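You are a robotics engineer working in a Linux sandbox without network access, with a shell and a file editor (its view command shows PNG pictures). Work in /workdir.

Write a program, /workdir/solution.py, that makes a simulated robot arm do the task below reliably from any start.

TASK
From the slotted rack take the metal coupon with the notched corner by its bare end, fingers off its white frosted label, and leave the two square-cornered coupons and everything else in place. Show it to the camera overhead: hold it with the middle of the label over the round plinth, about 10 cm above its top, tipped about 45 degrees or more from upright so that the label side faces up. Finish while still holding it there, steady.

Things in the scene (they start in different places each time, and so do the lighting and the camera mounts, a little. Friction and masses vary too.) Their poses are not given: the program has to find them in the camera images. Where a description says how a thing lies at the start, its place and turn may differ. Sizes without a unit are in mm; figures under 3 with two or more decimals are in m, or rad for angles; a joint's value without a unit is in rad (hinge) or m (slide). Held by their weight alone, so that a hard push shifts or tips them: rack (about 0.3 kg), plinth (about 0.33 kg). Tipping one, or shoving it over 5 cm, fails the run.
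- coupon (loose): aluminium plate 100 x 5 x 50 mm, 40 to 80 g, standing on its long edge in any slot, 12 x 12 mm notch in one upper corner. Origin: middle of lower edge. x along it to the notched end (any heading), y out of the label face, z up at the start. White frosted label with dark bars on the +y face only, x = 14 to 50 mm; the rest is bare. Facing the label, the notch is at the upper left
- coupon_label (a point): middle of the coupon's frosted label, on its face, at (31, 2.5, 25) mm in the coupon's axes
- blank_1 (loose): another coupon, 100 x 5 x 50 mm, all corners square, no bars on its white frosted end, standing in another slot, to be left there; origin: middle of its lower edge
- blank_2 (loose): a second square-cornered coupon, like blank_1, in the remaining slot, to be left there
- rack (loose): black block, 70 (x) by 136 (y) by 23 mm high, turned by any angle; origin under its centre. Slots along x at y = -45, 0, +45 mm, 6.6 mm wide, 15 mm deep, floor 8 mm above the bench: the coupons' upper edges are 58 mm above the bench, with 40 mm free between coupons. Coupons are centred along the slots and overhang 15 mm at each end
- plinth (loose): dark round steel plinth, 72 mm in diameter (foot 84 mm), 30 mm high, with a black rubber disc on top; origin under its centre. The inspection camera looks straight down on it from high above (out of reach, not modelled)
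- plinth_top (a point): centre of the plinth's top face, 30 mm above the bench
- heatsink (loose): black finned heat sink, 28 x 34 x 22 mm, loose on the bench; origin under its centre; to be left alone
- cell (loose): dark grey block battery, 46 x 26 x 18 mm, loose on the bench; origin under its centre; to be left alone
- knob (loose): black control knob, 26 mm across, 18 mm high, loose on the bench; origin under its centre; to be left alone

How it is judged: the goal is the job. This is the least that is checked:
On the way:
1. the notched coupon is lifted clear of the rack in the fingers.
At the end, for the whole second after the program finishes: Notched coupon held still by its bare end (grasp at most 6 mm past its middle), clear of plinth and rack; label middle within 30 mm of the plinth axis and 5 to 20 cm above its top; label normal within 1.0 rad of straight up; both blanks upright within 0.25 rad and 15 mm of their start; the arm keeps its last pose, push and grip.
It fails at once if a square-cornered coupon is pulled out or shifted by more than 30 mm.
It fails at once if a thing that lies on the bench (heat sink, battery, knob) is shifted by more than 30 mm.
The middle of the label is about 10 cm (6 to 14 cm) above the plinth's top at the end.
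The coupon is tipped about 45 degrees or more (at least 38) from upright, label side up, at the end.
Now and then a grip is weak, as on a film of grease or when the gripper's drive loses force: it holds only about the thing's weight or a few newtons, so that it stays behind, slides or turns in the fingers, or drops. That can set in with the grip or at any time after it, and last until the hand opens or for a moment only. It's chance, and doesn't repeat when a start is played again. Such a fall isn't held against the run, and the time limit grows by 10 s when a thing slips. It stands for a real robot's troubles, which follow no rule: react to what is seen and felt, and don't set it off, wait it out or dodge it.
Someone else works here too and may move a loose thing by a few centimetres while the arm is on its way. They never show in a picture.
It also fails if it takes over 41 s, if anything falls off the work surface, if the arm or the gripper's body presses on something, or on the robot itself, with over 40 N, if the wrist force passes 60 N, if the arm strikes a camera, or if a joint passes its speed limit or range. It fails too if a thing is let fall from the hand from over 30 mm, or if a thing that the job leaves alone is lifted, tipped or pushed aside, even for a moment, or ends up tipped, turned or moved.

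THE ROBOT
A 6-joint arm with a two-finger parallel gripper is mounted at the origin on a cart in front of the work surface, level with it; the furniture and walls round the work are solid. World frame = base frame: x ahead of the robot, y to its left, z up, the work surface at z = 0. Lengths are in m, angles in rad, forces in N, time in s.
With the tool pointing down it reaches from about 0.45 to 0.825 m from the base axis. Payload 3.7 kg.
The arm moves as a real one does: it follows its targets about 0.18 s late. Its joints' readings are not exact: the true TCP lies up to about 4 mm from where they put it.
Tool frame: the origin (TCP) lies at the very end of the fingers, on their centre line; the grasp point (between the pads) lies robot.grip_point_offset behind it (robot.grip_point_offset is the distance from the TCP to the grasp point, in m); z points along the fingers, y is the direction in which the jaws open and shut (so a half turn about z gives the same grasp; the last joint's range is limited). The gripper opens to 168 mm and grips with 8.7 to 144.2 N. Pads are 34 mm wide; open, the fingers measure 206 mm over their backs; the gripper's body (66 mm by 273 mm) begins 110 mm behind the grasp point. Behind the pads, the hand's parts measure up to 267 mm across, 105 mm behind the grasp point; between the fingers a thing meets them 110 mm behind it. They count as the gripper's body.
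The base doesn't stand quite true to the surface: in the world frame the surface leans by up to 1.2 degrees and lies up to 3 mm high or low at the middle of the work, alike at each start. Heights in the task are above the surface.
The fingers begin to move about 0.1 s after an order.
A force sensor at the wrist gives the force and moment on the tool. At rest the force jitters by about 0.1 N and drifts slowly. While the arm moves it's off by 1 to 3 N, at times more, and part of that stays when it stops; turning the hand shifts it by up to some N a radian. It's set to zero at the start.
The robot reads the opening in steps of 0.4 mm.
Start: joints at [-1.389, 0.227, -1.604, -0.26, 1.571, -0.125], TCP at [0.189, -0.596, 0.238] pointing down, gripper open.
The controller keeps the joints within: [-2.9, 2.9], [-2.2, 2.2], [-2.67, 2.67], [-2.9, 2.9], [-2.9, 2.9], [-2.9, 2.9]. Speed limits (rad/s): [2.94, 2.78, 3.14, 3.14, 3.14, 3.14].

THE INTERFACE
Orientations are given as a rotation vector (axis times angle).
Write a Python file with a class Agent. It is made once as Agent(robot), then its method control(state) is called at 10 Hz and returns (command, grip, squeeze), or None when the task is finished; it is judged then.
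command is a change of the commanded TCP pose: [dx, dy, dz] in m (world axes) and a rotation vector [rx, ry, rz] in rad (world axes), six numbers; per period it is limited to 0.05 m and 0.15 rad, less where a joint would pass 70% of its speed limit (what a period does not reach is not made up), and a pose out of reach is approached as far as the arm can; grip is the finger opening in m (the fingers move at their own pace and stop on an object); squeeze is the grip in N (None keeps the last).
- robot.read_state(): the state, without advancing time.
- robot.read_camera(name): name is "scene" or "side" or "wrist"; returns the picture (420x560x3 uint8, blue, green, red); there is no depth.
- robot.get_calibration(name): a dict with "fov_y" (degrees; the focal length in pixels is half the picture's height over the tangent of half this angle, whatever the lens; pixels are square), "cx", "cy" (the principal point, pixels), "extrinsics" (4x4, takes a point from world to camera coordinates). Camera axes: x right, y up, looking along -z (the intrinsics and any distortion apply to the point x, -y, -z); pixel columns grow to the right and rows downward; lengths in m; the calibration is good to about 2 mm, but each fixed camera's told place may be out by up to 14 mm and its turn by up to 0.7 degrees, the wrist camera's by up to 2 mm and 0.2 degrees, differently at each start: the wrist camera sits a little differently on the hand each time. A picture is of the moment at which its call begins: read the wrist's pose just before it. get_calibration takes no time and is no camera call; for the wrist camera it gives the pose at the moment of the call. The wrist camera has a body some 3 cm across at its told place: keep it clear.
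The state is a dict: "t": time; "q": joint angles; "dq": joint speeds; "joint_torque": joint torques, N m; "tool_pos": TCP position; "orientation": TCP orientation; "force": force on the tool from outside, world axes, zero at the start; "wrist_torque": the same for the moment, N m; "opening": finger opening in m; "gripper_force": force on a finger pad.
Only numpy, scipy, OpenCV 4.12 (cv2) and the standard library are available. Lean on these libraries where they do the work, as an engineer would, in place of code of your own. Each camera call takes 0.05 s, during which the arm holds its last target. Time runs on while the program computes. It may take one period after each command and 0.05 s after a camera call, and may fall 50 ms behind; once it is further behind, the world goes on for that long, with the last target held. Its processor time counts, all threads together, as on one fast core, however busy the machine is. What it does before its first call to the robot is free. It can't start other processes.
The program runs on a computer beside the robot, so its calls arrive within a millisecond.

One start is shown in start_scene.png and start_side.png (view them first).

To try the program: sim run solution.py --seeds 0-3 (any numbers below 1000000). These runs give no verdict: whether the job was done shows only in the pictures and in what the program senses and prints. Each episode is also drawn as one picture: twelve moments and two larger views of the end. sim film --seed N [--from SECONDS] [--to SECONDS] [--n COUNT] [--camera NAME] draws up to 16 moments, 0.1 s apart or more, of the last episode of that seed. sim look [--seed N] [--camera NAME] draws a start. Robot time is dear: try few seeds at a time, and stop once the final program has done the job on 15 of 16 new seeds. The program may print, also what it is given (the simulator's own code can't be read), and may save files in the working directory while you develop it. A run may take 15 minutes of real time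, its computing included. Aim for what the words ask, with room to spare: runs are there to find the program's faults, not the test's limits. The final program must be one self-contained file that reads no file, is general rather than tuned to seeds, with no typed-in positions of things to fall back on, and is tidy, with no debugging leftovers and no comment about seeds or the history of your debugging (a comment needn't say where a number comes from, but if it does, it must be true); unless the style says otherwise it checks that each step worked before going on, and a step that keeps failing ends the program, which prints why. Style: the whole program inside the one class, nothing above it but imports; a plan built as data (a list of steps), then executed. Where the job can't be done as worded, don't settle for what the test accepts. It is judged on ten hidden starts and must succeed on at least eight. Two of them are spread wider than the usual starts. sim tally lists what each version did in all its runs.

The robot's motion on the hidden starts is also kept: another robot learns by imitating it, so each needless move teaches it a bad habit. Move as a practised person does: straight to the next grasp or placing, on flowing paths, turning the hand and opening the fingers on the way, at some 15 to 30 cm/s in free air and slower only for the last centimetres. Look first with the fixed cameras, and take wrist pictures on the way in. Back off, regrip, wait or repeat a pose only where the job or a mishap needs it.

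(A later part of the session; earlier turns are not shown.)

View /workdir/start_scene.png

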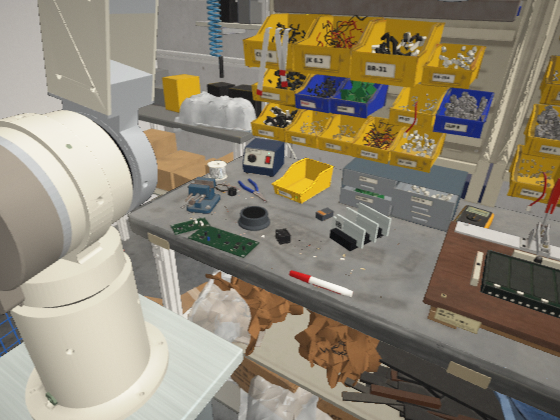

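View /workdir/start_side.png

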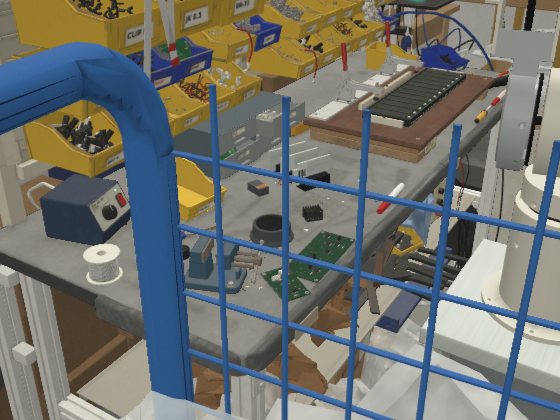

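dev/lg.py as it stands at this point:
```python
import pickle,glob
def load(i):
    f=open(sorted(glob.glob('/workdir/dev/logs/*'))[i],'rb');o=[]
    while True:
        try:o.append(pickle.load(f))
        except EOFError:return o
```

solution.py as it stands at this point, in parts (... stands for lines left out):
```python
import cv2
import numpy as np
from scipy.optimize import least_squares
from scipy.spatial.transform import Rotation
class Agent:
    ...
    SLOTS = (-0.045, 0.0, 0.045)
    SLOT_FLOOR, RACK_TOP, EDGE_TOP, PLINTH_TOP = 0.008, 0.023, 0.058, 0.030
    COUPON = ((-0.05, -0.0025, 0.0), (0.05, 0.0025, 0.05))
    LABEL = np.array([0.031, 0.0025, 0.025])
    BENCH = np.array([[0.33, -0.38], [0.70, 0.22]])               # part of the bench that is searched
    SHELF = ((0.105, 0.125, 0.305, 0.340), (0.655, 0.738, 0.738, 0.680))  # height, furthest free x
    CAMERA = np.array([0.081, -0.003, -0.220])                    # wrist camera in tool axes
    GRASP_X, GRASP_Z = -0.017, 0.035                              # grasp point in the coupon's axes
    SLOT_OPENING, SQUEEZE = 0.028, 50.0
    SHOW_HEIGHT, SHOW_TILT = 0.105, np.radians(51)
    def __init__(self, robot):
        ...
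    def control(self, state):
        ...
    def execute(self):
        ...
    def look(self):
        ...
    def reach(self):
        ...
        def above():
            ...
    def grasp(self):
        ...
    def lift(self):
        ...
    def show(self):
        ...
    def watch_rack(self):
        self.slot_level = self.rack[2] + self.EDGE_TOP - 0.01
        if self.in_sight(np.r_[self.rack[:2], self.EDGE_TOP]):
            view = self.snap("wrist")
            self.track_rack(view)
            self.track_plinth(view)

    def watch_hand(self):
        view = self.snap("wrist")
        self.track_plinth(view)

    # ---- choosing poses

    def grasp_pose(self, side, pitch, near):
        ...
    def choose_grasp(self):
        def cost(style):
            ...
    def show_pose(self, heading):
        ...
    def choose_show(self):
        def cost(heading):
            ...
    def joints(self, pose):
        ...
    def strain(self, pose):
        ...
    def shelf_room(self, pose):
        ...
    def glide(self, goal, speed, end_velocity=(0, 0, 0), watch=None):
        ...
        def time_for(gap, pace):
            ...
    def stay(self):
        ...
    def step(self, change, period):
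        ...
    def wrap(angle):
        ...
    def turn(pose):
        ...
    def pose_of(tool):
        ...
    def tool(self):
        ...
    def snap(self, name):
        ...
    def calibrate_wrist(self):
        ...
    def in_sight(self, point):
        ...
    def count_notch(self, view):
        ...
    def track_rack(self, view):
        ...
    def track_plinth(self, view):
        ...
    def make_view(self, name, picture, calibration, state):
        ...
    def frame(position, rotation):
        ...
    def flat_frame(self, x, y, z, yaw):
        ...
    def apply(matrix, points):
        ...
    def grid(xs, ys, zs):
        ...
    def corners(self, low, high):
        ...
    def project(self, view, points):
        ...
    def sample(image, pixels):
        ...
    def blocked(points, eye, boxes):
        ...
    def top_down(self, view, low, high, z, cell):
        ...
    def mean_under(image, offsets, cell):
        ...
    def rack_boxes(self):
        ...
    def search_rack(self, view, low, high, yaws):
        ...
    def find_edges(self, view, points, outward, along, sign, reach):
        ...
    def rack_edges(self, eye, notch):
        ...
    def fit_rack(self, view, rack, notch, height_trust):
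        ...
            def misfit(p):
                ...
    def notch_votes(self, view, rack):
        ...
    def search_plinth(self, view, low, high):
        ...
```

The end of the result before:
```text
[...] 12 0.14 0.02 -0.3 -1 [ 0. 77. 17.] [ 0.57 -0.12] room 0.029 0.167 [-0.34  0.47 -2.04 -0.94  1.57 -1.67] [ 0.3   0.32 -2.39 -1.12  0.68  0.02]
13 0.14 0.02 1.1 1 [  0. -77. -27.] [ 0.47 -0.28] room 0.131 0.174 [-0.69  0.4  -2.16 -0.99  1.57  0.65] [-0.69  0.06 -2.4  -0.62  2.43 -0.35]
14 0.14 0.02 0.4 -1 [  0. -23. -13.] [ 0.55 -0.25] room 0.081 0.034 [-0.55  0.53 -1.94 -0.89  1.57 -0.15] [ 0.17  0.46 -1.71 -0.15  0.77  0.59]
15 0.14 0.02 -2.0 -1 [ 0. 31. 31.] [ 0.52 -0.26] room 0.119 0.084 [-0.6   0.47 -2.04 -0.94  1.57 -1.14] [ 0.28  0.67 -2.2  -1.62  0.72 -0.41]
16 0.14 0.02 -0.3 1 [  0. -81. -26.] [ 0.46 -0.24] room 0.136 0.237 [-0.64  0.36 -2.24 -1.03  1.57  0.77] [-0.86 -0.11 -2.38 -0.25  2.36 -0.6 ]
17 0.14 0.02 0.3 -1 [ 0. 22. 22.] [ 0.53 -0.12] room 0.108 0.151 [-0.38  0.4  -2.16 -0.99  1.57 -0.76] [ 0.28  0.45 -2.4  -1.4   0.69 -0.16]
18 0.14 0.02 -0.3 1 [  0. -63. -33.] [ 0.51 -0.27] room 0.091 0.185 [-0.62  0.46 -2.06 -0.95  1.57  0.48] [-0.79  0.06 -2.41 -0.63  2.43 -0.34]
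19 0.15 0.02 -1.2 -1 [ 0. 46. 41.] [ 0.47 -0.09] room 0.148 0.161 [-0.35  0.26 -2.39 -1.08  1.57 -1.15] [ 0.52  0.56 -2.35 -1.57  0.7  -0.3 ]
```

```bash
cd /workdir; sim run dev/try.py --seeds 0-1;  sim run dev/try.py --seeds 10
```

```text
seed 0: ran (8.37 s, 0.12 s of it while the program computed)
  peaks (forces smoothed over 0.04 s; joint_speed as a share of its limit): {'wrist_N': 3.5, 'joint_speed': 0.38}
  printed:
    look 0.05
      rack 1.42 [ 494.8 -173.3   -1.6   34.5] 0.63 0.59 [ 1.4  0.  -1.3  0.  -1.2  0. ]
      rack 1.57 [ 492.1 -176.    -0.7   35.1] 0.62 0.82 [ 0.9 -1.6 -0.7 -0.3 -0.6  0. ]
      rack 1.72 [ 497.8 -171.3   -2.7   34.7] 0.92 0.96 [ 1.5 -1.3 -1.9 -1.7 -2.  -0.9]
      rack 1.87 [ 498.  -171.3   -3.4   34.6] 0.93 1.0 [ 1.4 -1.3 -2.  -1.7 -2.  -1.7]
      rack 2.02 [ 497.9 -171.7   -3.3   34.8] 0.88 1.0 [ 0.7 -0.8 -2.  -1.8 -2.  -1.8]
      rack 2.17 [ 498.1 -172.2   -3.3   34.9] 0.91 1.0 [ 0.7 -0.7 -1.3 -1.3 -2.  -1.9]
      rack 2.32 [ 498.2 -172.3   -3.8   35. ] 0.91 1.0 [ 0.   0.  -1.3 -1.3 -2.  -2. ]
      rack 2.47 [ 498.3 -172.6   -4.1   35.1] 0.93 0.98 [ 0.   0.  -0.7 -0.7 -1.9 -2. ]
      plinth 2.47 0.84 [0.494 0.042]
      rack 2.62 [ 498.4 -172.9   -4.1   35.1] 0.94 0.86 [ 0.3  0.   0.  -0.3 -1.6 -1.7]
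      plinth 2.62 0.82 [0.498 0.042]
      rack 2.77 [ 498.5 -173.1   -4.    35.2] 0.97 0.71 [ 0.   0.   0.   0.   0.  -1.3]
      plinth 2.77 0.82 [0.498 0.046]
    reach 2.92
      rack 2.92 [ 498.6 -173.2   -4.2   35.1] 0.97 0.56 [ 0.  -0.1  0.  -0.1  0.  -1.4]
      plinth 2.92 0.82 [0.498 0.044]
      rack 3.07 [ 498.4 -173.2   -4.6   35.1] 0.97 0.53 [ 0.  -0.1  0.  -0.1  0.  -1.4]
      plinth 3.07 0.82 [0.5   0.044]
      rack 3.22 [ 498.7 -173.4   -4.1   35.1] 0.97 0.49 [ 0.  -0.1  0.  -0.1  0.  -1.4]
      plinth 3.22 0.83 [0.502 0.044]
      rack 3.37 [ 498.6 -173.4   -4.5   35.2] 0.98 0.45 [ 0.  -0.1  0.  -0.1  0.  -2. ]
      plinth 3.37 0.9 [0.502 0.034]
      rack 3.52 [ 498.8 -173.6   -4.1   35.2] 0.94 0.41 [ 0.  -0.3  0.  -0.3  0.  -2. ]
      plinth 3.52 0.62 [0.508 0.03 ]
      rack 3.67 [ 498.9 -173.6   -4.3   35.2] 0.9 0.41 [ 0.  -0.3  0.  -0.6  0.  -2. ]
    held [-0.0171 -0.0006  0.0249] 0.004862
    grasp 4.22
      plinth 4.82 0.91 [0.506 0.036]
    lift 4.97
      plinth 4.97 0.82 [0.5   0.044]
      plinth 5.12 0.81 [0.498 0.046]
      plinth 5.27 0.99 [0.49  0.064]
      plinth 5.42 0.98 [0.49  0.064]
      plinth 5.57 0.98 [0.49  0.064]
      plinth 5.72 0.95 [0.49  0.064]
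      plinth 5.87 0.93 [0.49  0.062]
      plinth 6.02 0.94 [0.49  0.062]
      plinth 6.17 0.95 [0.49  0.062]
      plinth 6.32 0.97 [0.49  0.062]
      plinth 6.47 0.98 [0.49  0.062]
      plinth 6.62 0.98 [0.49  0.062]
      plinth 6.77 0.98 [0.49  0.062]
      plinth 6.92 0.99 [0.49  0.062]
    show 7.07
    Done.
seed 1: ran (7.92 s, 0.12 s of it while the program computed)
  peaks (forces smoothed over 0.04 s; joint_speed as a share of its limit): {'wrist_N': 3.84, 'joint_speed': 0.32}
  printed:
    look 0.05
      rack 0.82 [ 476.  -303.6   -0.1  151.4] 0.03 0.29 [0. 0. 0. 0. 0. 0.]
      rack 0.97 [ 480.8 -286.5   -1.   157.5] 0.78 0.35 [ 0.   0.  -2.   0.  -1.9  0. ]
      rack 1.12 [ 483.2 -283.5   -5.4  157.4] 1.0 0.55 [-1.1  0.  -2.   0.  -1.9 -0.7]
      rack 1.27 [ 483.2 -283.8   -5.3  157.4] 1.0 0.81 [-2.   0.  -2.   0.2 -1.9 -1.9]
      rack 1.42 [ 483.3 -284.2   -5.3  157.4] 0.98 0.94 [-2.   0.  -2.   2.  -1.9 -2. ]
      rack 1.57 [ 483.3 -284.4   -5.7  157.6] 0.99 0.96 [-2.  -1.7 -2.   2.  -2.  -2. ]
      rack 1.72 [ 483.3 -284.7   -5.9  157.7] 0.99 1.0 [-2.  -1.9 -2.   1.9 -1.3 -1.3]
      rack 1.87 [ 483.4 -285.    -5.9  157.6] 1.0 0.89 [-2.  -1.9 -1.3  1.3 -0.3  0. ]
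      rack 2.02 [ 483.4 -285.1   -6.8  157.8] 0.97 0.82 [-2.  -1.8 -0.7  0.   0.  -0.3]
      rack 2.17 [ 483.6 -285.3   -6.9  157.7] 1.0 0.71 [-1.3 -0.3  0.   0.   0.   0. ]
      rack 2.32 [ 483.6 -285.4   -7.3  157.5] 0.98 0.49 [-0.7  0.   0.   0.   0.   0. ]
      plinth 2.32 0.87 [ 0.558 -0.062]
    reach 2.47
      rack 2.47 [ 483.6 -285.7   -7.9  157.8] 0.95 0.48 [-0.1  0.  -0.1  0.  -0.1  0. ]
      plinth 2.47 0.86 [ 0.558 -0.066]
      rack 2.62 [ 483.8 -285.8   -8.1  157.8] 0.85 0.46 [-0.1  0.  -0.1  0.  -0.1  0. ]
      plinth 2.62 0.86 [ 0.558 -0.066]
      rack 2.77 [ 483.8 -285.8   -8.1  157.7] 0.89 0.44 [-0.1  0.  -0.1  0.  -0.1  0. ]
      plinth 2.77 0.75 [ 0.556 -0.078]
      rack 2.92 [ 483.8 -285.8   -8.1  157.7] 0.87 0.43 [-0.3  0.  -0.3  0.  -0.3  0. ]
      rack 3.07 [ 483.9 -285.8   -7.9  157.6] 0.91 0.42 [-0.6  0.  -0.3  0.  -0.6  0. ]
      rack 3.22 [ 483.9 -285.9   -8.1  157.7] 0.82 0.4 [-0.6  0.  -0.3  0.  -0.9  0. ]
    held [-0.0176 -0.0005  0.0249] 0.004862
    grasp 3.77
    lift 4.52
      plinth 4.52 0.82 [ 0.558 -0.066]
      plinth 4.67 0.86 [ 0.558 -0.066]
      plinth 4.82 0.87 [ 0.558 -0.062]
      plinth 4.97 0.97 [ 0.554 -0.042]
      plinth 5.12 0.98 [ 0.554 -0.042]
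      plinth 5.27 0.96 [ 0.554 -0.042]
      plinth 5.42 0.96 [ 0.554 -0.04 ]
      plinth 5.57 0.97 [ 0.554 -0.04 ]
      plinth 5.72 0.96 [ 0.554 -0.042]
      plinth 5.87 0.97 [ 0.554 -0.038]
      plinth 6.02 0.98 [ 0.554 -0.038]
      plinth 6.17 0.97 [ 0.556 -0.038]
      plinth 6.32 0.97 [ 0.556 -0.038]
      plinth 6.47 0.97 [ 0.556 -0.036]
    show 6.62
    Done.
seed 0 drawn, picture: /workdir/pics/film_25_0.png
seed 1 drawn, picture: /workdir/pics/film_25_1.png
2 run
seed 10: ran (9.35 s, 0.1 s of it while the program computed)
  peaks (forces smoothed over 0.04 s; joint_speed as a share of its limit): {'wrist_N': 2.43, 'joint_speed': 0.42}
  printed:
    look 0.05
      rack 1.50 [ 558.8 -195.8   -7.4   75.2] 0.67 0.84 [ 0.7  0.  -0.6 -0.1 -0.5 -0.9]
      rack 1.65 [ 560.1 -189.7   -5.7   74.9] 0.98 0.99 [ 1.6 -1.1 -1.4 -0.8 -1.4 -0.9]
      rack 1.80 [ 560.  -190.    -5.9   74.9] 0.98 1.0 [ 1.6 -1.  -1.4 -0.8 -1.4 -0.8]
      rack 1.95 [ 560.2 -190.    -6.5   75. ] 0.99 1.0 [ 1.3 -0.9 -1.1 -0.8 -1.1 -0.8]
      plinth 1.95 0.97 [0.522 0.012]
      rack 2.10 [ 560.1 -190.5   -6.5   75. ] 0.98 1.0 [ 0.9 -0.7 -0.9 -0.7 -0.8 -0.6]
      plinth 2.10 0.97 [0.52 0.01]
      rack 2.25 [ 560.1 -190.9   -6.5   75. ] 0.99 1.0 [ 0.7 -0.7 -0.7 -0.6 -0.7 -0.6]
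      plinth 2.25 0.96 [0.52 0.01]
      rack 2.40 [ 560.1 -191.3   -6.7   75.1] 1.0 1.0 [ 0.6 -0.5 -0.6 -0.5 -0.6 -0.5]
      plinth 2.40 0.96 [0.52  0.008]
      rack 2.55 [ 560.2 -191.6   -6.9   75.1] 1.0 1.0 [ 0.3 -0.4 -0.3 -0.3 -0.3 -0.4]
      plinth 2.55 0.97 [0.522 0.008]
      rack 2.70 [ 560.4 -191.8   -7.3   75.2] 1.0 1.0 [ 0.1 -0.4 -0.1 -0.3 -0.1 -0.4]
      plinth 2.70 0.97 [0.522 0.008]
      rack 2.85 [ 560.4 -192.2   -7.3   75.2] 1.0 0.95 [ 0.  -0.2  0.  -0.2  0.  -0.2]
      plinth 2.85 0.97 [0.522 0.008]
      rack 3.00 [ 560.6 -192.4   -7.5   75.2] 1.0 0.8 [ 0.  -0.3  0.  -0.3  0.  -0.5]
      plinth 3.00 0.95 [0.522 0.008]
      rack 3.15 [ 560.8 -192.7   -7.7   75.2] 1.0 0.62 [ 0.  -0.1  0.  -0.1  0.  -0.1]
      plinth 3.15 0.94 [0.522 0.006]
      rack 3.30 [ 560.9 -193.    -7.6   75. ] 1.0 0.42 [ 0.  -0.1  0.  -0.1  0.  -0.1]
      plinth 3.30 0.94 [0.522 0.006]
      rack 3.45 [ 561.1 -193.4   -7.4   75.1] 1.0 0.38 [ 0.  -0.1  0.   0.   0.  -0.1]
      plinth 3.45 0.95 [0.522 0.006]
    reach 3.6
      rack 3.60 [ 561.2 -193.6   -7.5   75. ] 1.0 0.32 [ 0.  -0.1  0.   0.   0.  -0.1]
      plinth 3.60 0.95 [0.524 0.006]
      rack 3.75 [ 561.2 -193.7   -7.4   75. ] 1.0 0.31 [ 0.  -0.1  0.   0.   0.  -0.1]
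      plinth 3.75 0.95 [0.522 0.006]
      rack 3.90 [ 561.1 -193.7   -7.2   75.2] 1.0 0.32 [ 0.  -0.1  0.   0.   0.  -0.4]
      plinth 3.90 0.95 [0.522 0.006]
      rack 4.05 [ 561.  -193.8   -7.3   75. ] 1.0 0.33 [ 0.  -0.1  0.  -0.1  0.  -0.7]
      plinth 4.05 0.95 [0.522 0.006]
      rack 4.20 [ 561.  -193.8   -6.9   75.1] 1.0 0.35 [ 0.  -0.1  0.  -0.1  0.  -1.4]
      plinth 4.20 0.95 [0.524 0.006]
      rack 4.35 [ 561.  -193.9   -6.9   75.1] 1.0 0.35 [ 0.  -0.1  0.  -0.1  0.  -1.4]
      plinth 4.35 0.95 [0.522 0.006]
    held [-0.0331 -0.0013  0.0198] 0.004862
    grasp 4.9
      plinth 4.90 0.94 [0.524 0.006]
      plinth 5.05 0.95 [0.524 0.006]
      plinth 5.20 0.95 [0.522 0.006]
      plinth 5.35 0.95 [0.524 0.006]
      plinth 5.50 0.95 [0.524 0.006]
    lift 5.65
      plinth 5.65 0.95 [0.524 0.006]
      plinth 5.80 0.95 [0.522 0.006]
      plinth 5.95 0.94 [0.522 0.006]
      plinth 6.10 0.94 [0.522 0.006]
      plinth 6.25 0.93 [0.522 0.006]
      plinth 6.40 0.92 [0.524 0.008]
      plinth 6.55 0.91 [0.524 0.008]
      plinth 6.70 0.9 [0.524 0.006]
      plinth 6.85 0.91 [0.524 0.006]
      plinth 7.00 0.91 [0.524 0.01 ]
      plinth 7.15 0.92 [0.52  0.006]
      plinth 7.30 0.97 [0.52  0.008]
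      plinth 7.45 0.98 [0.52  0.008]
      plinth 7.60 0.89 [0.522 0.01 ]
      plinth 7.75 0.83 [0.524 0.012]
      plinth 7.90 0.82 [0.526 0.02 ]
    show 8.05
    Done.
seed 10 drawn, picture: /workdir/pics/film_26_10.png
1 run
```

View /workdir/pics/film_25_0.png

View /workdir/pics/film_26_10.png

```bash
cd /workdir; cat > dev/t4.py <<'E'
import sys;sys.path.insert(0,'dev')
from lg import *;import numpy as np,cv2
np.set_printoptions(precision=1,suppress=True,linewidth=200)
rows=[]
for i in map(int,sys.argv[1:]):
    L=load(i)
    P=[p for st,k,ps in L for p in ps if p[0]=='wrist' and p[3]['opening']<.008]
    idx=np.linspace(0,len(P)-1,10).astype(int)
    rows.append(np.hstack([cv2.resize(P[j][1][140:300,248:312],None,fx=3,fy=3,interpolation=cv2.INTER_CUBIC) for j in idx]))
    if i==int(sys.argv[1]):
      for st,k,ps in L[18:]: print('%.2f'%st['t'],st['tool_pos']*1e3,k['sent'][:3]*1e3,'%.1f %.1f'%(st['opening']*1e3,st['gripper_force']),st['force'],st['wrist_torque']*100)
cv2.imwrite('dev/a.png',np.vstack(rows))
E
python3 dev/t4.py 0 1 2
```

View /workdir/dev/a.png

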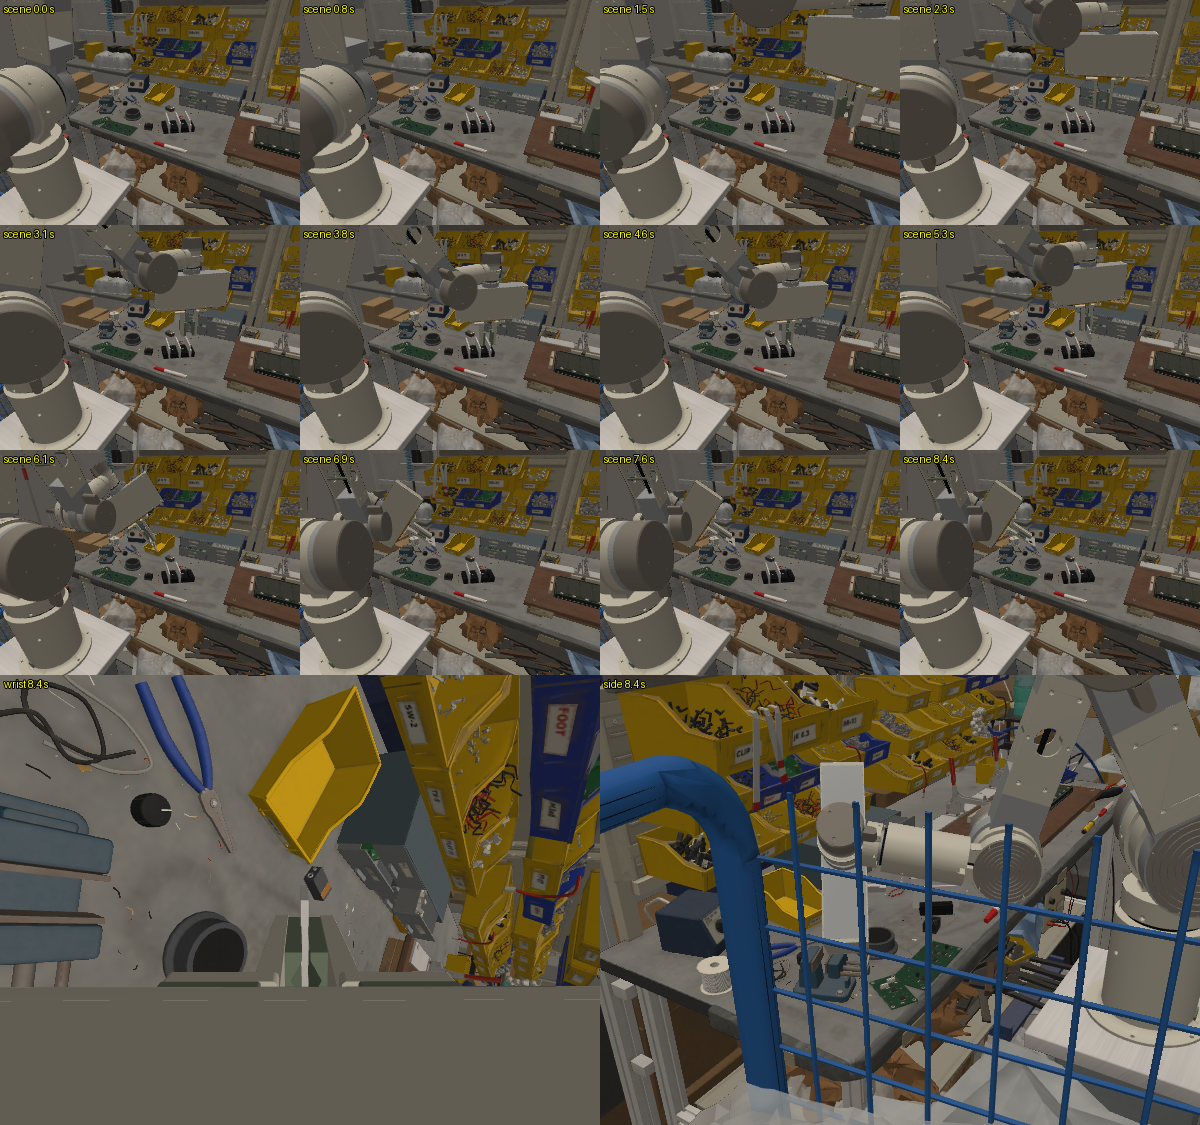

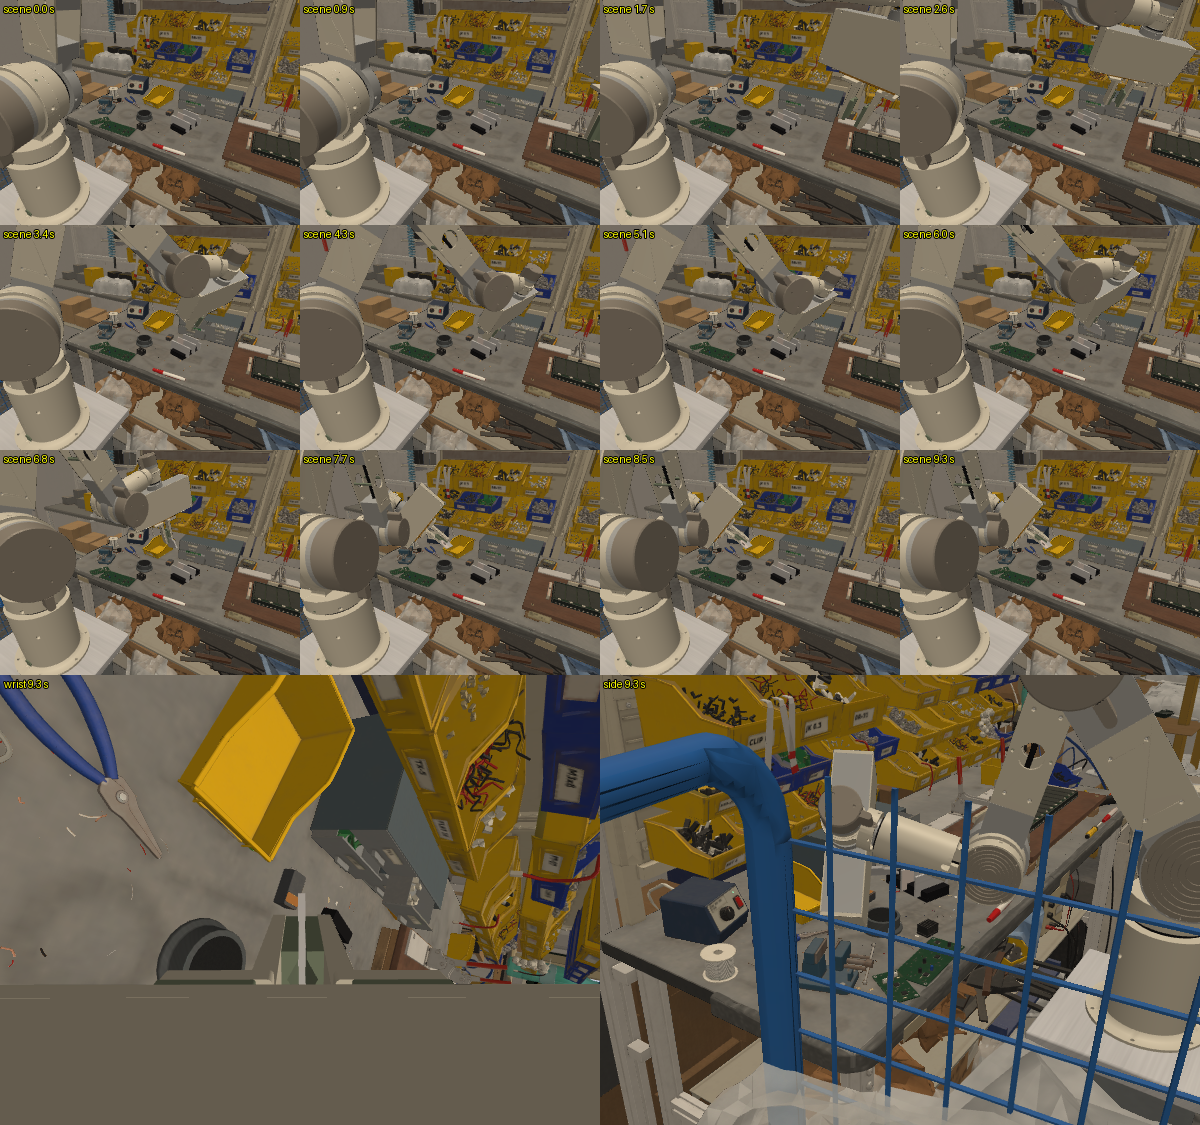

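```text
2.32 [ 476.5 -275.3  141.4] [ 519.3 -222.2  109.2] 28.0 0.0 [-3.9 -0.   1.5] [-3.1 14.9  2.8]
2.47 [ 496.5 -249.2  127.4] [ 531.1 -207.9   95.9] 28.0 0.0 [-3.3 -1.1 -0.5] [ 0.5 15.   3. ]
2.62 [ 513.9 -227.9  114.2] [ 537.4 -200.7   82.9] 28.0 0.0 [-3.1 -1.6 -0.7] [ 3.4 12.2  3.3]
2.77 [ 526.9 -212.4  100.8] [ 538.3 -200.1   77.5] 28.0 0.0 [-1.7  0.1 -1.6] [4.5 9.6 4. ]
2.92 [ 534.5 -203.7   87.5] [ 538.3 -200.1   65.1] 28.0 0.0 [-1.7 -1.4 -1.6] [3.7 7.9 3.3]
3.07 [ 538.  -202.    80.4] [ 538.3 -200.2   52.8] 28.0 0.0 [-2.4 -2.   0.3] [-4.9  8.8  3. ]
3.22 [ 539.1 -202.1   70.9] [ 538.3 -200.2   41.7] 28.0 0.0 [-3.4 -3.2  0.7] [-5.4 14.8  2.6]
3.37 [ 538.2 -201.2   57.1] [ 538.4 -200.3   33. ] 28.0 0.0 [-3.5 -3.5 -0.8] [-6.9 15.7  2.7]
3.52 [ 538.1 -200.8   45.4] [ 538.6 -200.5   28.1] 28.0 0.0 [-2.9 -1.9 -1.2] [-6.4 15.8  5.2]
3.67 [ 538.2 -200.7   36.3] [ 538.7 -200.6   27.2] 28.0 0.0 [-3.4 -2.5 -0.8] [-6.  13.5  3.6]
3.82 [ 538.4 -200.8   30.6] [ 538.7 -200.6   27.2] 28.0 0.0 [-2.3 -2.7 -0.5] [-9.4 10.8  3.5]
3.92 [ 538.6 -200.9   29. ] [ 538.7 -200.6   27.2] 28.0 0.0 [-3.  -2.4 -0.7] [-6.9 11.4  3.6]
4.02 [ 538.9 -201.1   28.8] [ 538.7 -200.6   27.2] 28.0 0.0 [-3.4 -2.1 -0. ] [-5.8 11.9  3. ]
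4.12 [ 539.1 -201.2   28.8] [ 538.7 -200.6   27.2] 18.3 0.0 [-3.  -2.5  0. ] [-6.1 11.4  3.2]
4.22 [ 539.1 -201.1   28.6] [ 538.7 -200.6   31.8] 4.9 51.8 [-3.6  3.7  1.8] [70.6  7.4  5. ]
4.37 [ 539.2 -201.1   28.7] [ 538.7 -200.6   43.8] 4.9 50.0 [-2.7 -2.6  2.8] [-14.1  11.7   2.3]
4.52 [ 537.6 -200.3   30.3] [ 538.7 -200.6   60.5] 4.9 50.0 [-2.2 -3.5 -2. ] [-34.9 -10.4   4.4]
4.67 [ 538.  -200.4   40.9] [ 538.7 -200.6   78.7] 4.9 50.0 [-2.7 -3.5 -1.7] [-9.8  7.7  3.8]
4.82 [ 539.  -201.    57.5] [ 538.7 -200.6   87.2] 4.9 50.0 [-2.4 -3.  -0.9] [-11.6   5.5   2.6]
4.97 [ 539.6 -201.3   75.3] [ 538.7 -194.4  103.1] 4.9 50.0 [-2.6 -2.8  1. ] [-11.    9.8   5.1]
5.12 [ 539.5 -201.1   86.8] [ 538.6 -177.5  115. ] 4.9 50.0 [-3.1 -3.7 -1. ] [-19.9   4.1   3.8]
5.27 [ 539.3 -196.7   99.7] [ 538.2 -151.4  123.5] 4.9 50.0 [-1.5 -6.1 -0.4] [-27.1   6.7   2. ]
5.42 [ 539.4 -182.6  113. ] [ 537.3 -118.2  129.2] 4.9 50.0 [-3.2 -4.  -1.8] [-15.5  19.8   2.2]
5.57 [ 539.5 -159.2  122.6] [536.  -80.5 132.4] 4.9 50.0 [-3.4 -5.4  0. ] [ 7.3 34.   2. ]
5.72 [ 539.1 -128.2  128.9] [534.5 -40.9 133.7] 4.9 50.0 [-2.4 -5.6 -0.3] [37.7 52.4 -0.6]
5.87 [538.4 -91.8 133.2] [532.9  -2.3 133.5] 4.9 50.0 [-2.7 -4.9 -1.5] [69.6 71.9 -2. ]
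6.02 [536.9 -52.5 134.6] [531.3  32.6 132.5] 4.9 50.0 [-3.4 -2.4 -1.2] [104.4  95.1  -3.9]
6.17 [534.6 -13.5 133.8] [530.   61.3 131.1] 4.9 50.0 [-3.9 -3.1 -1. ] [130.3 108.   -3.4]
6.32 [531.5  22.3 131.5] [529.1  81.3 129.8] 4.9 50.0 [-5.  -3.2 -1. ] [153.6 124.5  -5.8]
6.47 [529.8  52.9 130.5] [528.6  90.5 129.1] 4.9 50.0 [-4.3 -2.4 -1.6] [166.2 129.   -3.7]
6.62 [528.6  75.6 129.8] [528.6  90.5 129.1] 4.9 50.0 [-3.4 -0.9 -1.8] [182.4 138.8  -1.4]
6.77 [528.1  88.1 129.7] [528.6  90.5 129.1] 4.9 50.0 [-3.3 -1.8 -2.4] [186.3 143.6  -3.1]
6.92 [528.6  89.6 130.5] [528.6  90.5 129.1] 4.9 50.0 [-3.2 -2.7 -1. ] [174.3 138.   -8.3]
7.07 [529.   89.1 130.8] [528.6  90.5 129.1] 4.9 50.0 [-2.9 -3.1 -1.4] [172.9 138.7  -9.1]
```

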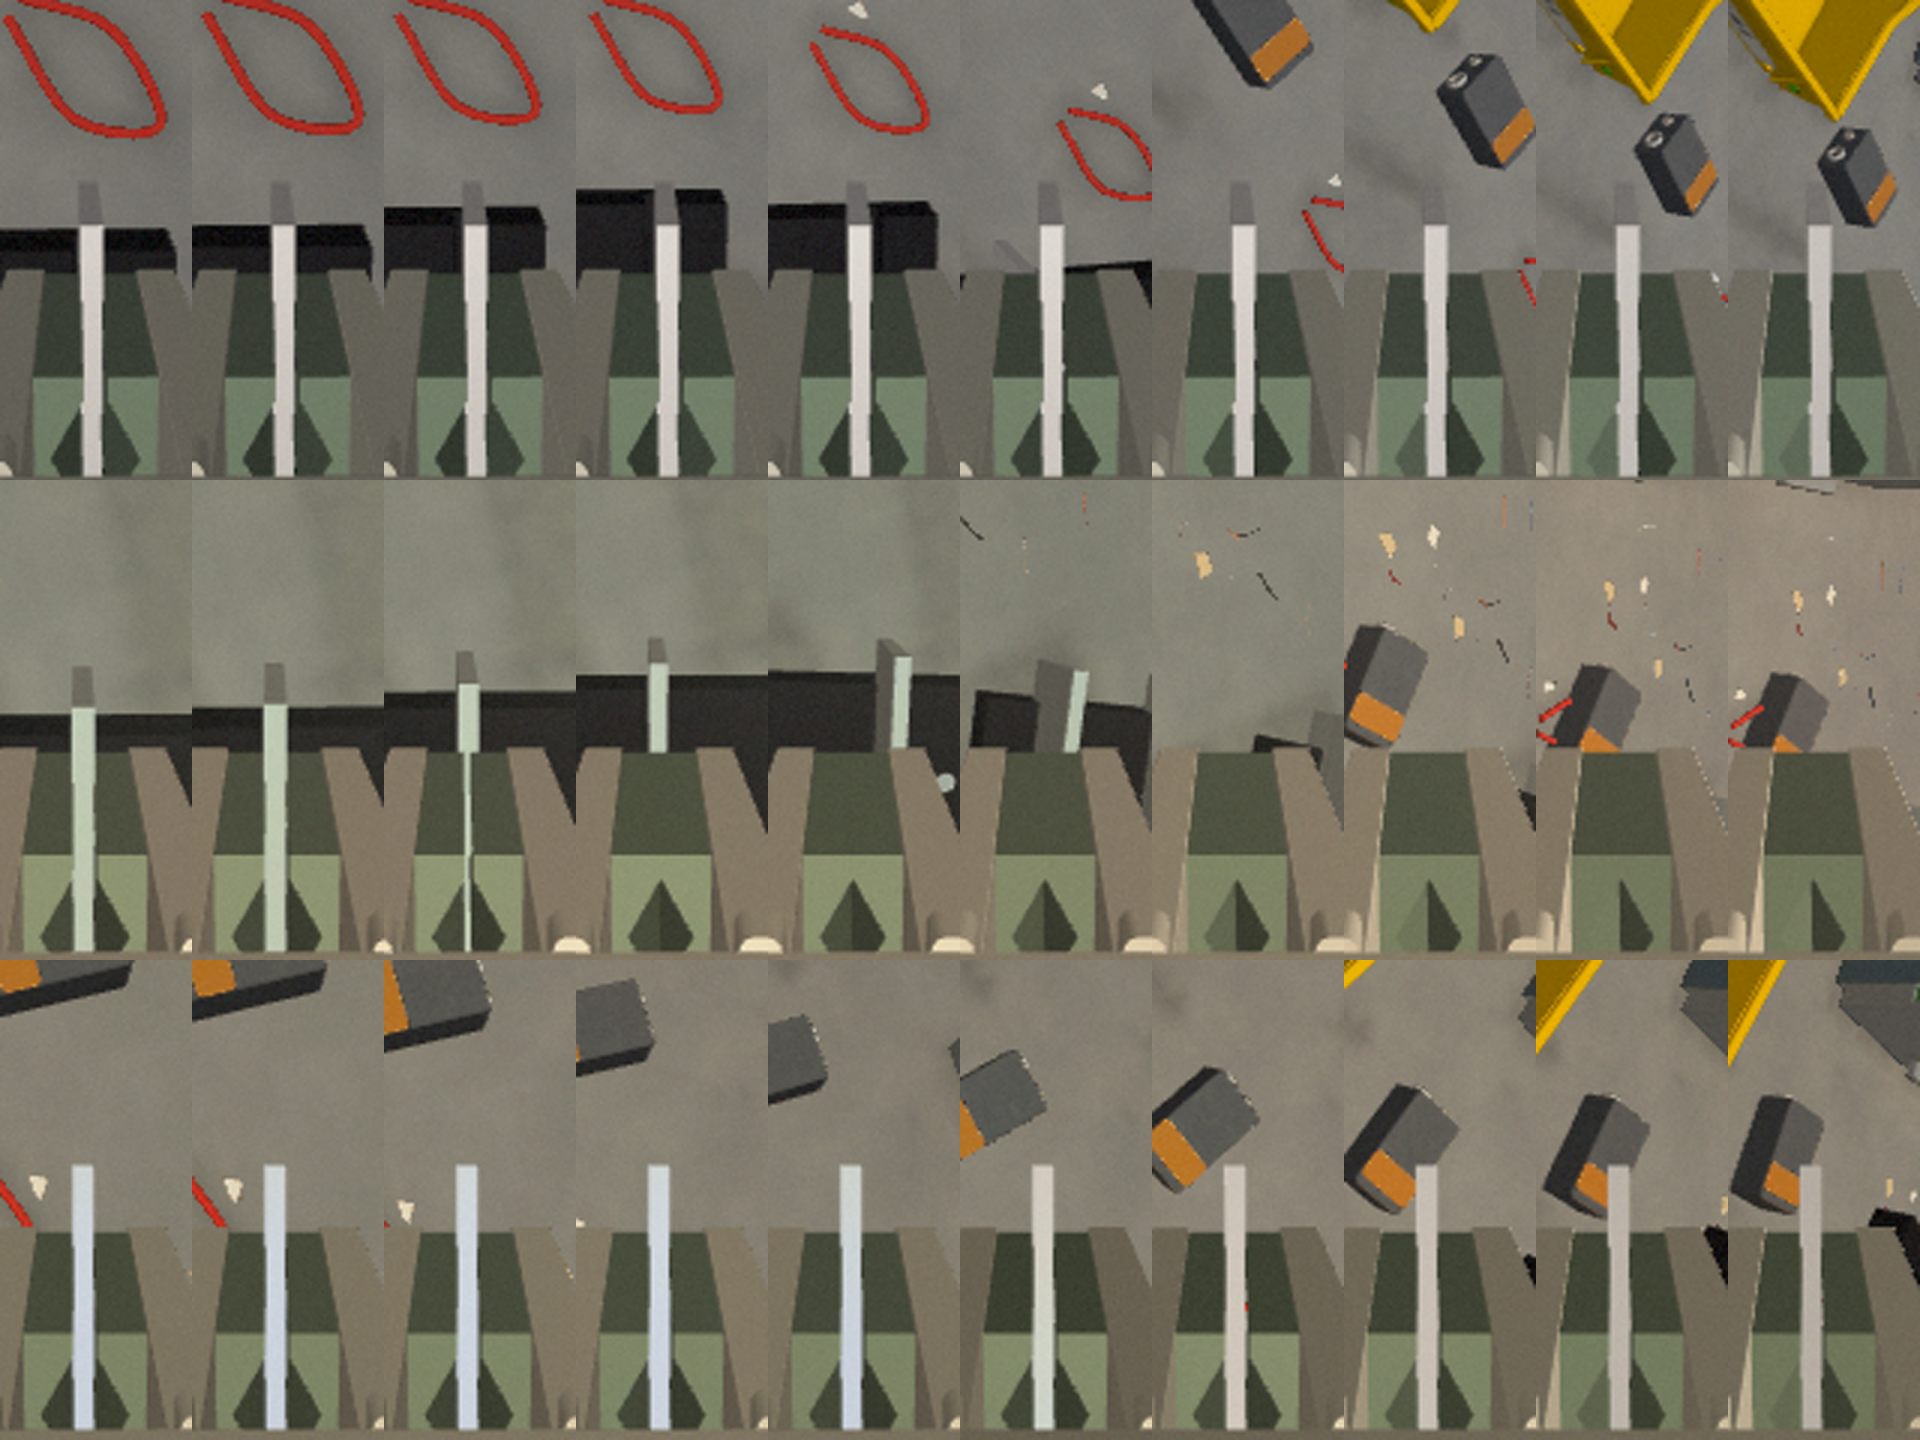

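```bash
cd /workdir; python3 dev/t4.py 1 | sed -n 5,24p
python3 - <<'E'
s=open('solution.py').read()
import re
s=re.sub(r'\n +print\("  (rack|plinth).*','',s)
s=s.replace('''        view = self.snap("wrist")
        self.track_plinth(view)
''','''        view = self.snap("wrist")
        self.track_plinth(view)
        self.nn=getattr(self,'nn',0)+1
        if self.nn%4==1: self.snap("scene");self.snap("side")
        print("%.1f/%.0f"%(self.state["opening"]*1e3,self.state["gripper_force"]),end=" ")
''')
open('dev/try.py','w').write(s+open('dev/wrap.py').read())
E
sim run dev/try.py --seeds 2-9
```

```text
3.22 [ 499.3 -292.5   32.7] [ 499.6 -292.4   23.4] 28.0 0.0 [ 1.1  1.8 -0.7] [2.7 1.  3.8]
3.37 [ 499.4 -292.6   26.9] [ 499.6 -292.4   23.4] 28.0 0.0 [ 0.2  1.6 -0.6] [1.5 0.5 3.5]
3.47 [ 499.6 -292.7   25.3] [ 499.6 -292.4   23.4] 28.0 0.0 [0.8 1.5 0.1] [2.  0.4 1.6]
3.57 [ 499.8 -292.9   25. ] [ 499.6 -292.4   23.4] 28.0 0.0 [ 0.9  1.7 -0.5] [1.9 0.1 4.6]
3.67 [ 500.  -293.1   25. ] [ 499.6 -292.4   23.4] 18.3 0.0 [ 1.   1.8 -0.2] [ 1.5 -0.1  4.3]
3.77 [ 499.9 -293.1   24.9] [ 499.6 -292.4   28. ] 4.9 50.2 [-0.4  0.6  0.1] [-20.   24.5   1.8]
3.92 [ 500.  -293.1   24.9] [ 499.6 -292.4   40. ] 4.9 50.0 [0.9 2.  2.5] [0.  1.1 3.2]
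4.07 [ 498.6 -292.    26.5] [ 499.6 -292.4   56.7] 4.9 2.8 [ 1.2  2.  -1.2] [-3.  -1.3  3.6]
4.22 [ 498.9 -292.2   37.1] [ 499.6 -292.4   75. ] 4.9 2.7 [ 1.   0.8 -0.9] [ 1.7 -3.4  1.9]
4.37 [ 499.9 -293.    53.8] [ 499.6 -292.4   83.4] 1.9 0.0 [1.7 0.8 1.6] [-1.3 -3.   2.3]
4.52 [ 500.5 -293.4   71.6] [ 502.2 -286.8   99.3] 0.4 0.0 [1.5 1.7 1.5] [-1.  -0.7  2.9]
4.67 [ 500.4 -293.1   83. ] [ 509.1 -271.5  111.1] 0.4 0.0 [ 1.3 -0.  -0.7] [-9.4  0.5  2.7]
4.82 [ 502.2 -289.2   95.9] [ 519.5 -248.5  119.5] 0.4 0.0 [ 0.9 -1.2  0.8] [-22.8  -1.5   3.2]
4.97 [ 508.3 -276.1  109.2] [ 532.1 -219.   125. ] 0.4 0.0 [-0.1 -1.7  0.6] [3.4 8.9 1.3]
5.12 [ 517.7 -254.9  118.5] [ 545.9 -184.8  128.1] 0.4 0.0 [ 0.2 -0.  -0.1] [29.1 12.1  1.6]
5.27 [ 529.6 -227.2  124.7] [ 559.9 -148.6  129.3] 0.4 0.0 [ 0.7  1.1 -1.9] [61.2 15.8  2. ]
5.42 [ 543.2 -194.4  128.8] [ 573.2 -113.   129.1] 0.4 0.0 [ 0.2  1.2 -2. ] [97.1 18.4  1.2]
5.57 [ 556.2 -158.5  129.5] [585.  -80.6 128.1] 0.4 0.0 [3.3 3.4 0.7] [130.8  21.9   1.6]
5.72 [ 569.  -122.5  129. ] [594.3 -54.9 126.8] 0.4 0.0 [-0.9  3.2 -2.1] [159.8  23.6   2. ]
5.87 [580.9 -89.1 128.1] [600.2 -36.7 125.7] 0.4 0.0 [ 0.8  3.8 -0.6] [186.6  27.4   3.2]
seed 2: ran (8.17 s, 0.12 s of it while the program computed)
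  peaks (forces smoothed over 0.04 s; joint_speed as a share of its limit): {'wrist_N': 5.75, 'joint_speed': 0.41}; upsets: ['plinth was moved 19 mm at 3.0 s']
  printed:
    look 0.05
    reach 2.92
    held [-0.017  -0.0006  0.0249] 0.004862
    grasp 4.22
    4.9/50 4.9/50 4.9/50 4.9/50 lift 4.92
    4.9/50 4.9/50 4.9/50 4.9/50 4.9/50 4.9/50 4.9/50 4.9/50 4.9/50 4.9/50 4.9/50 show 6.88
    Done.
seed 3: ran (8.62 s, 0.12 s of it while the program computed)
  peaks (forces smoothed over 0.04 s; joint_speed as a share of its limit): {'wrist_N': 5.51, 'joint_speed': 0.3}; upsets: ['plinth was moved 25 mm at 5.5 s']
  printed:
    look 0.05
    reach 2.67
    held [ 0.0168 -0.0007  0.025 ] 0.004862
    grasp 3.97
    4.9/50 4.9/50 4.9/50 4.9/50 lift 4.67
    4.9/50 4.9/50 4.9/50 4.9/50 4.9/50 4.9/50 4.9/50 4.9/50 4.9/50 4.9/50 4.9/50 4.9/50 4.9/50 4.9/50 4.9/50 show 7.32
    Done.
seed 4: ran (8.31 s, 0.11 s of it while the program computed)
  peaks (forces smoothed over 0.04 s; joint_speed as a share of its limit): {'wrist_N': 6.09, 'joint_speed': 0.3}
  printed:
    look 0.05
    reach 2.91
    held [-0.0173 -0.0006  0.0249] 0.004862
    grasp 4.21
    4.9/50 4.9/50 4.9/50 4.9/50 lift 4.91
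    4.9/50 4.9/50 4.9/50 4.9/50 4.9/50 4.9/50 4.9/50 4.9/50 4.9/50 4.9/50 4.9/50 4.9/50 show 7.01
    Done.
seed 5: ran (9.52 s, 0.12 s of it while the program computed)
  peaks (forces smoothed over 0.04 s; joint_speed as a share of its limit): {'wrist_N': 4.42, 'joint_speed': 0.35}
  printed:
    look 0.05
    reach 3.17
    held [ 0.0163 -0.0003  0.0247] 0.004862
    grasp 4.47
    4.9/50 4.9/11 4.9/50 4.9/50 lift 5.17
    4.9/50 4.9/50 4.9/50 4.9/50 4.9/50 4.9/50 4.9/50 4.9/50 4.9/50 4.9/50 4.9/50 4.9/50 4.9/50 4.9/50 4.9/50 4.9/50 4.9/50 show 8.22
    Done.
seed 6: ran (8.72 s, 0.12 s of it while the program computed)
  peaks (forces smoothed over 0.04 s; joint_speed as a share of its limit): {'wrist_N': 5.76, 'joint_speed': 0.31}
  printed:
    look 0.05
    reach 3.32
    held [ 0.0164 -0.0003  0.025 ] 0.004862
    grasp 4.62
    4.9/50 4.9/50 4.9/50 4.9/50 lift 5.32
    4.9/50 4.9/50 4.9/50 4.9/50 4.9/50 4.9/50 4.9/50 4.9/50 4.9/50 4.9/50 4.9/50 4.9/50 show 7.42
    Done.
seed 7: ran (9.42 s, 0.12 s of it while the program computed)
  peaks (forces smoothed over 0.04 s; joint_speed as a share of its limit): {'wrist_N': 6.69, 'joint_speed': 0.42}
  printed:
    look 0.05
    reach 3.77
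    held [-0.0164 -0.0005  0.025 ] 0.004862
    grasp 5.07
    4.9/50 4.9/50 4.9/50 4.9/50 lift 5.77
    4.9/50 4.9/50 4.9/50 4.9/50 4.9/50 4.9/50 4.9/50 4.9/50 4.9/50 4.9/50 4.9/50 4.9/50 4.9/50 show 8.12
    Done.
seed 8: ran (8.81 s, 0.11 s of it while the program computed)
  peaks (forces smoothed over 0.04 s; joint_speed as a share of its limit): {'wrist_N': 6.49, 'joint_speed': 0.25}; upsets: ['plinth was moved 16 mm at 5.6 s']
  printed:
    look 0.05
    reach 2.71
    held [-0.0179 -0.0003  0.0249] 0.004862
    grasp 4.01
    4.9/50 4.9/50 4.9/50 4.9/50 lift 4.71
    4.9/50 4.9/50 4.9/50 4.9/50 4.9/50 4.9/50 4.9/50 4.9/50 4.9/50 4.9/50 4.9/50 4.9/50 4.9/50 4.9/50 4.9/50 4.9/50 show 7.51
    Done.
seed 9: ran (9.66 s, 0.11 s of it while the program computed)
  peaks (forces smoothed over 0.04 s; joint_speed as a share of its limit): {'wrist_N': 5.34, 'joint_speed': 0.41}; upsets: ['plinth was moved 22 mm at 6.8 s']
  printed:
    look 0.05
    reach 4.01
    held [ 0.0175 -0.0005  0.025 ] 0.004862
    grasp 5.31
    4.9/50 4.9/50 4.9/50 4.9/50 lift 6.01
    4.9/50 4.9/50 4.9/50 4.9/50 4.9/50 4.9/50 4.9/50 4.9/50 4.9/50 4.9/50 4.9/50 4.9/50 4.9/50 show 8.36
    Done.
seed 2 drawn, picture: /workdir/pics/film_34_2.png
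seed 3 drawn, picture: /workdir/pics/film_34_3.png
seed 4 drawn, picture: /workdir/pics/film_34_4.png
seed 5 drawn, picture: /workdir/pics/film_34_5.png
seed 6 drawn, picture: /workdir/pics/film_34_6.png
seed 7 drawn, picture: /workdir/pics/film_34_7.png
seed 8 drawn, picture: /workdir/pics/film_34_8.png
seed 9 drawn, picture: /workdir/pics/film_34_9.png
8 run
```

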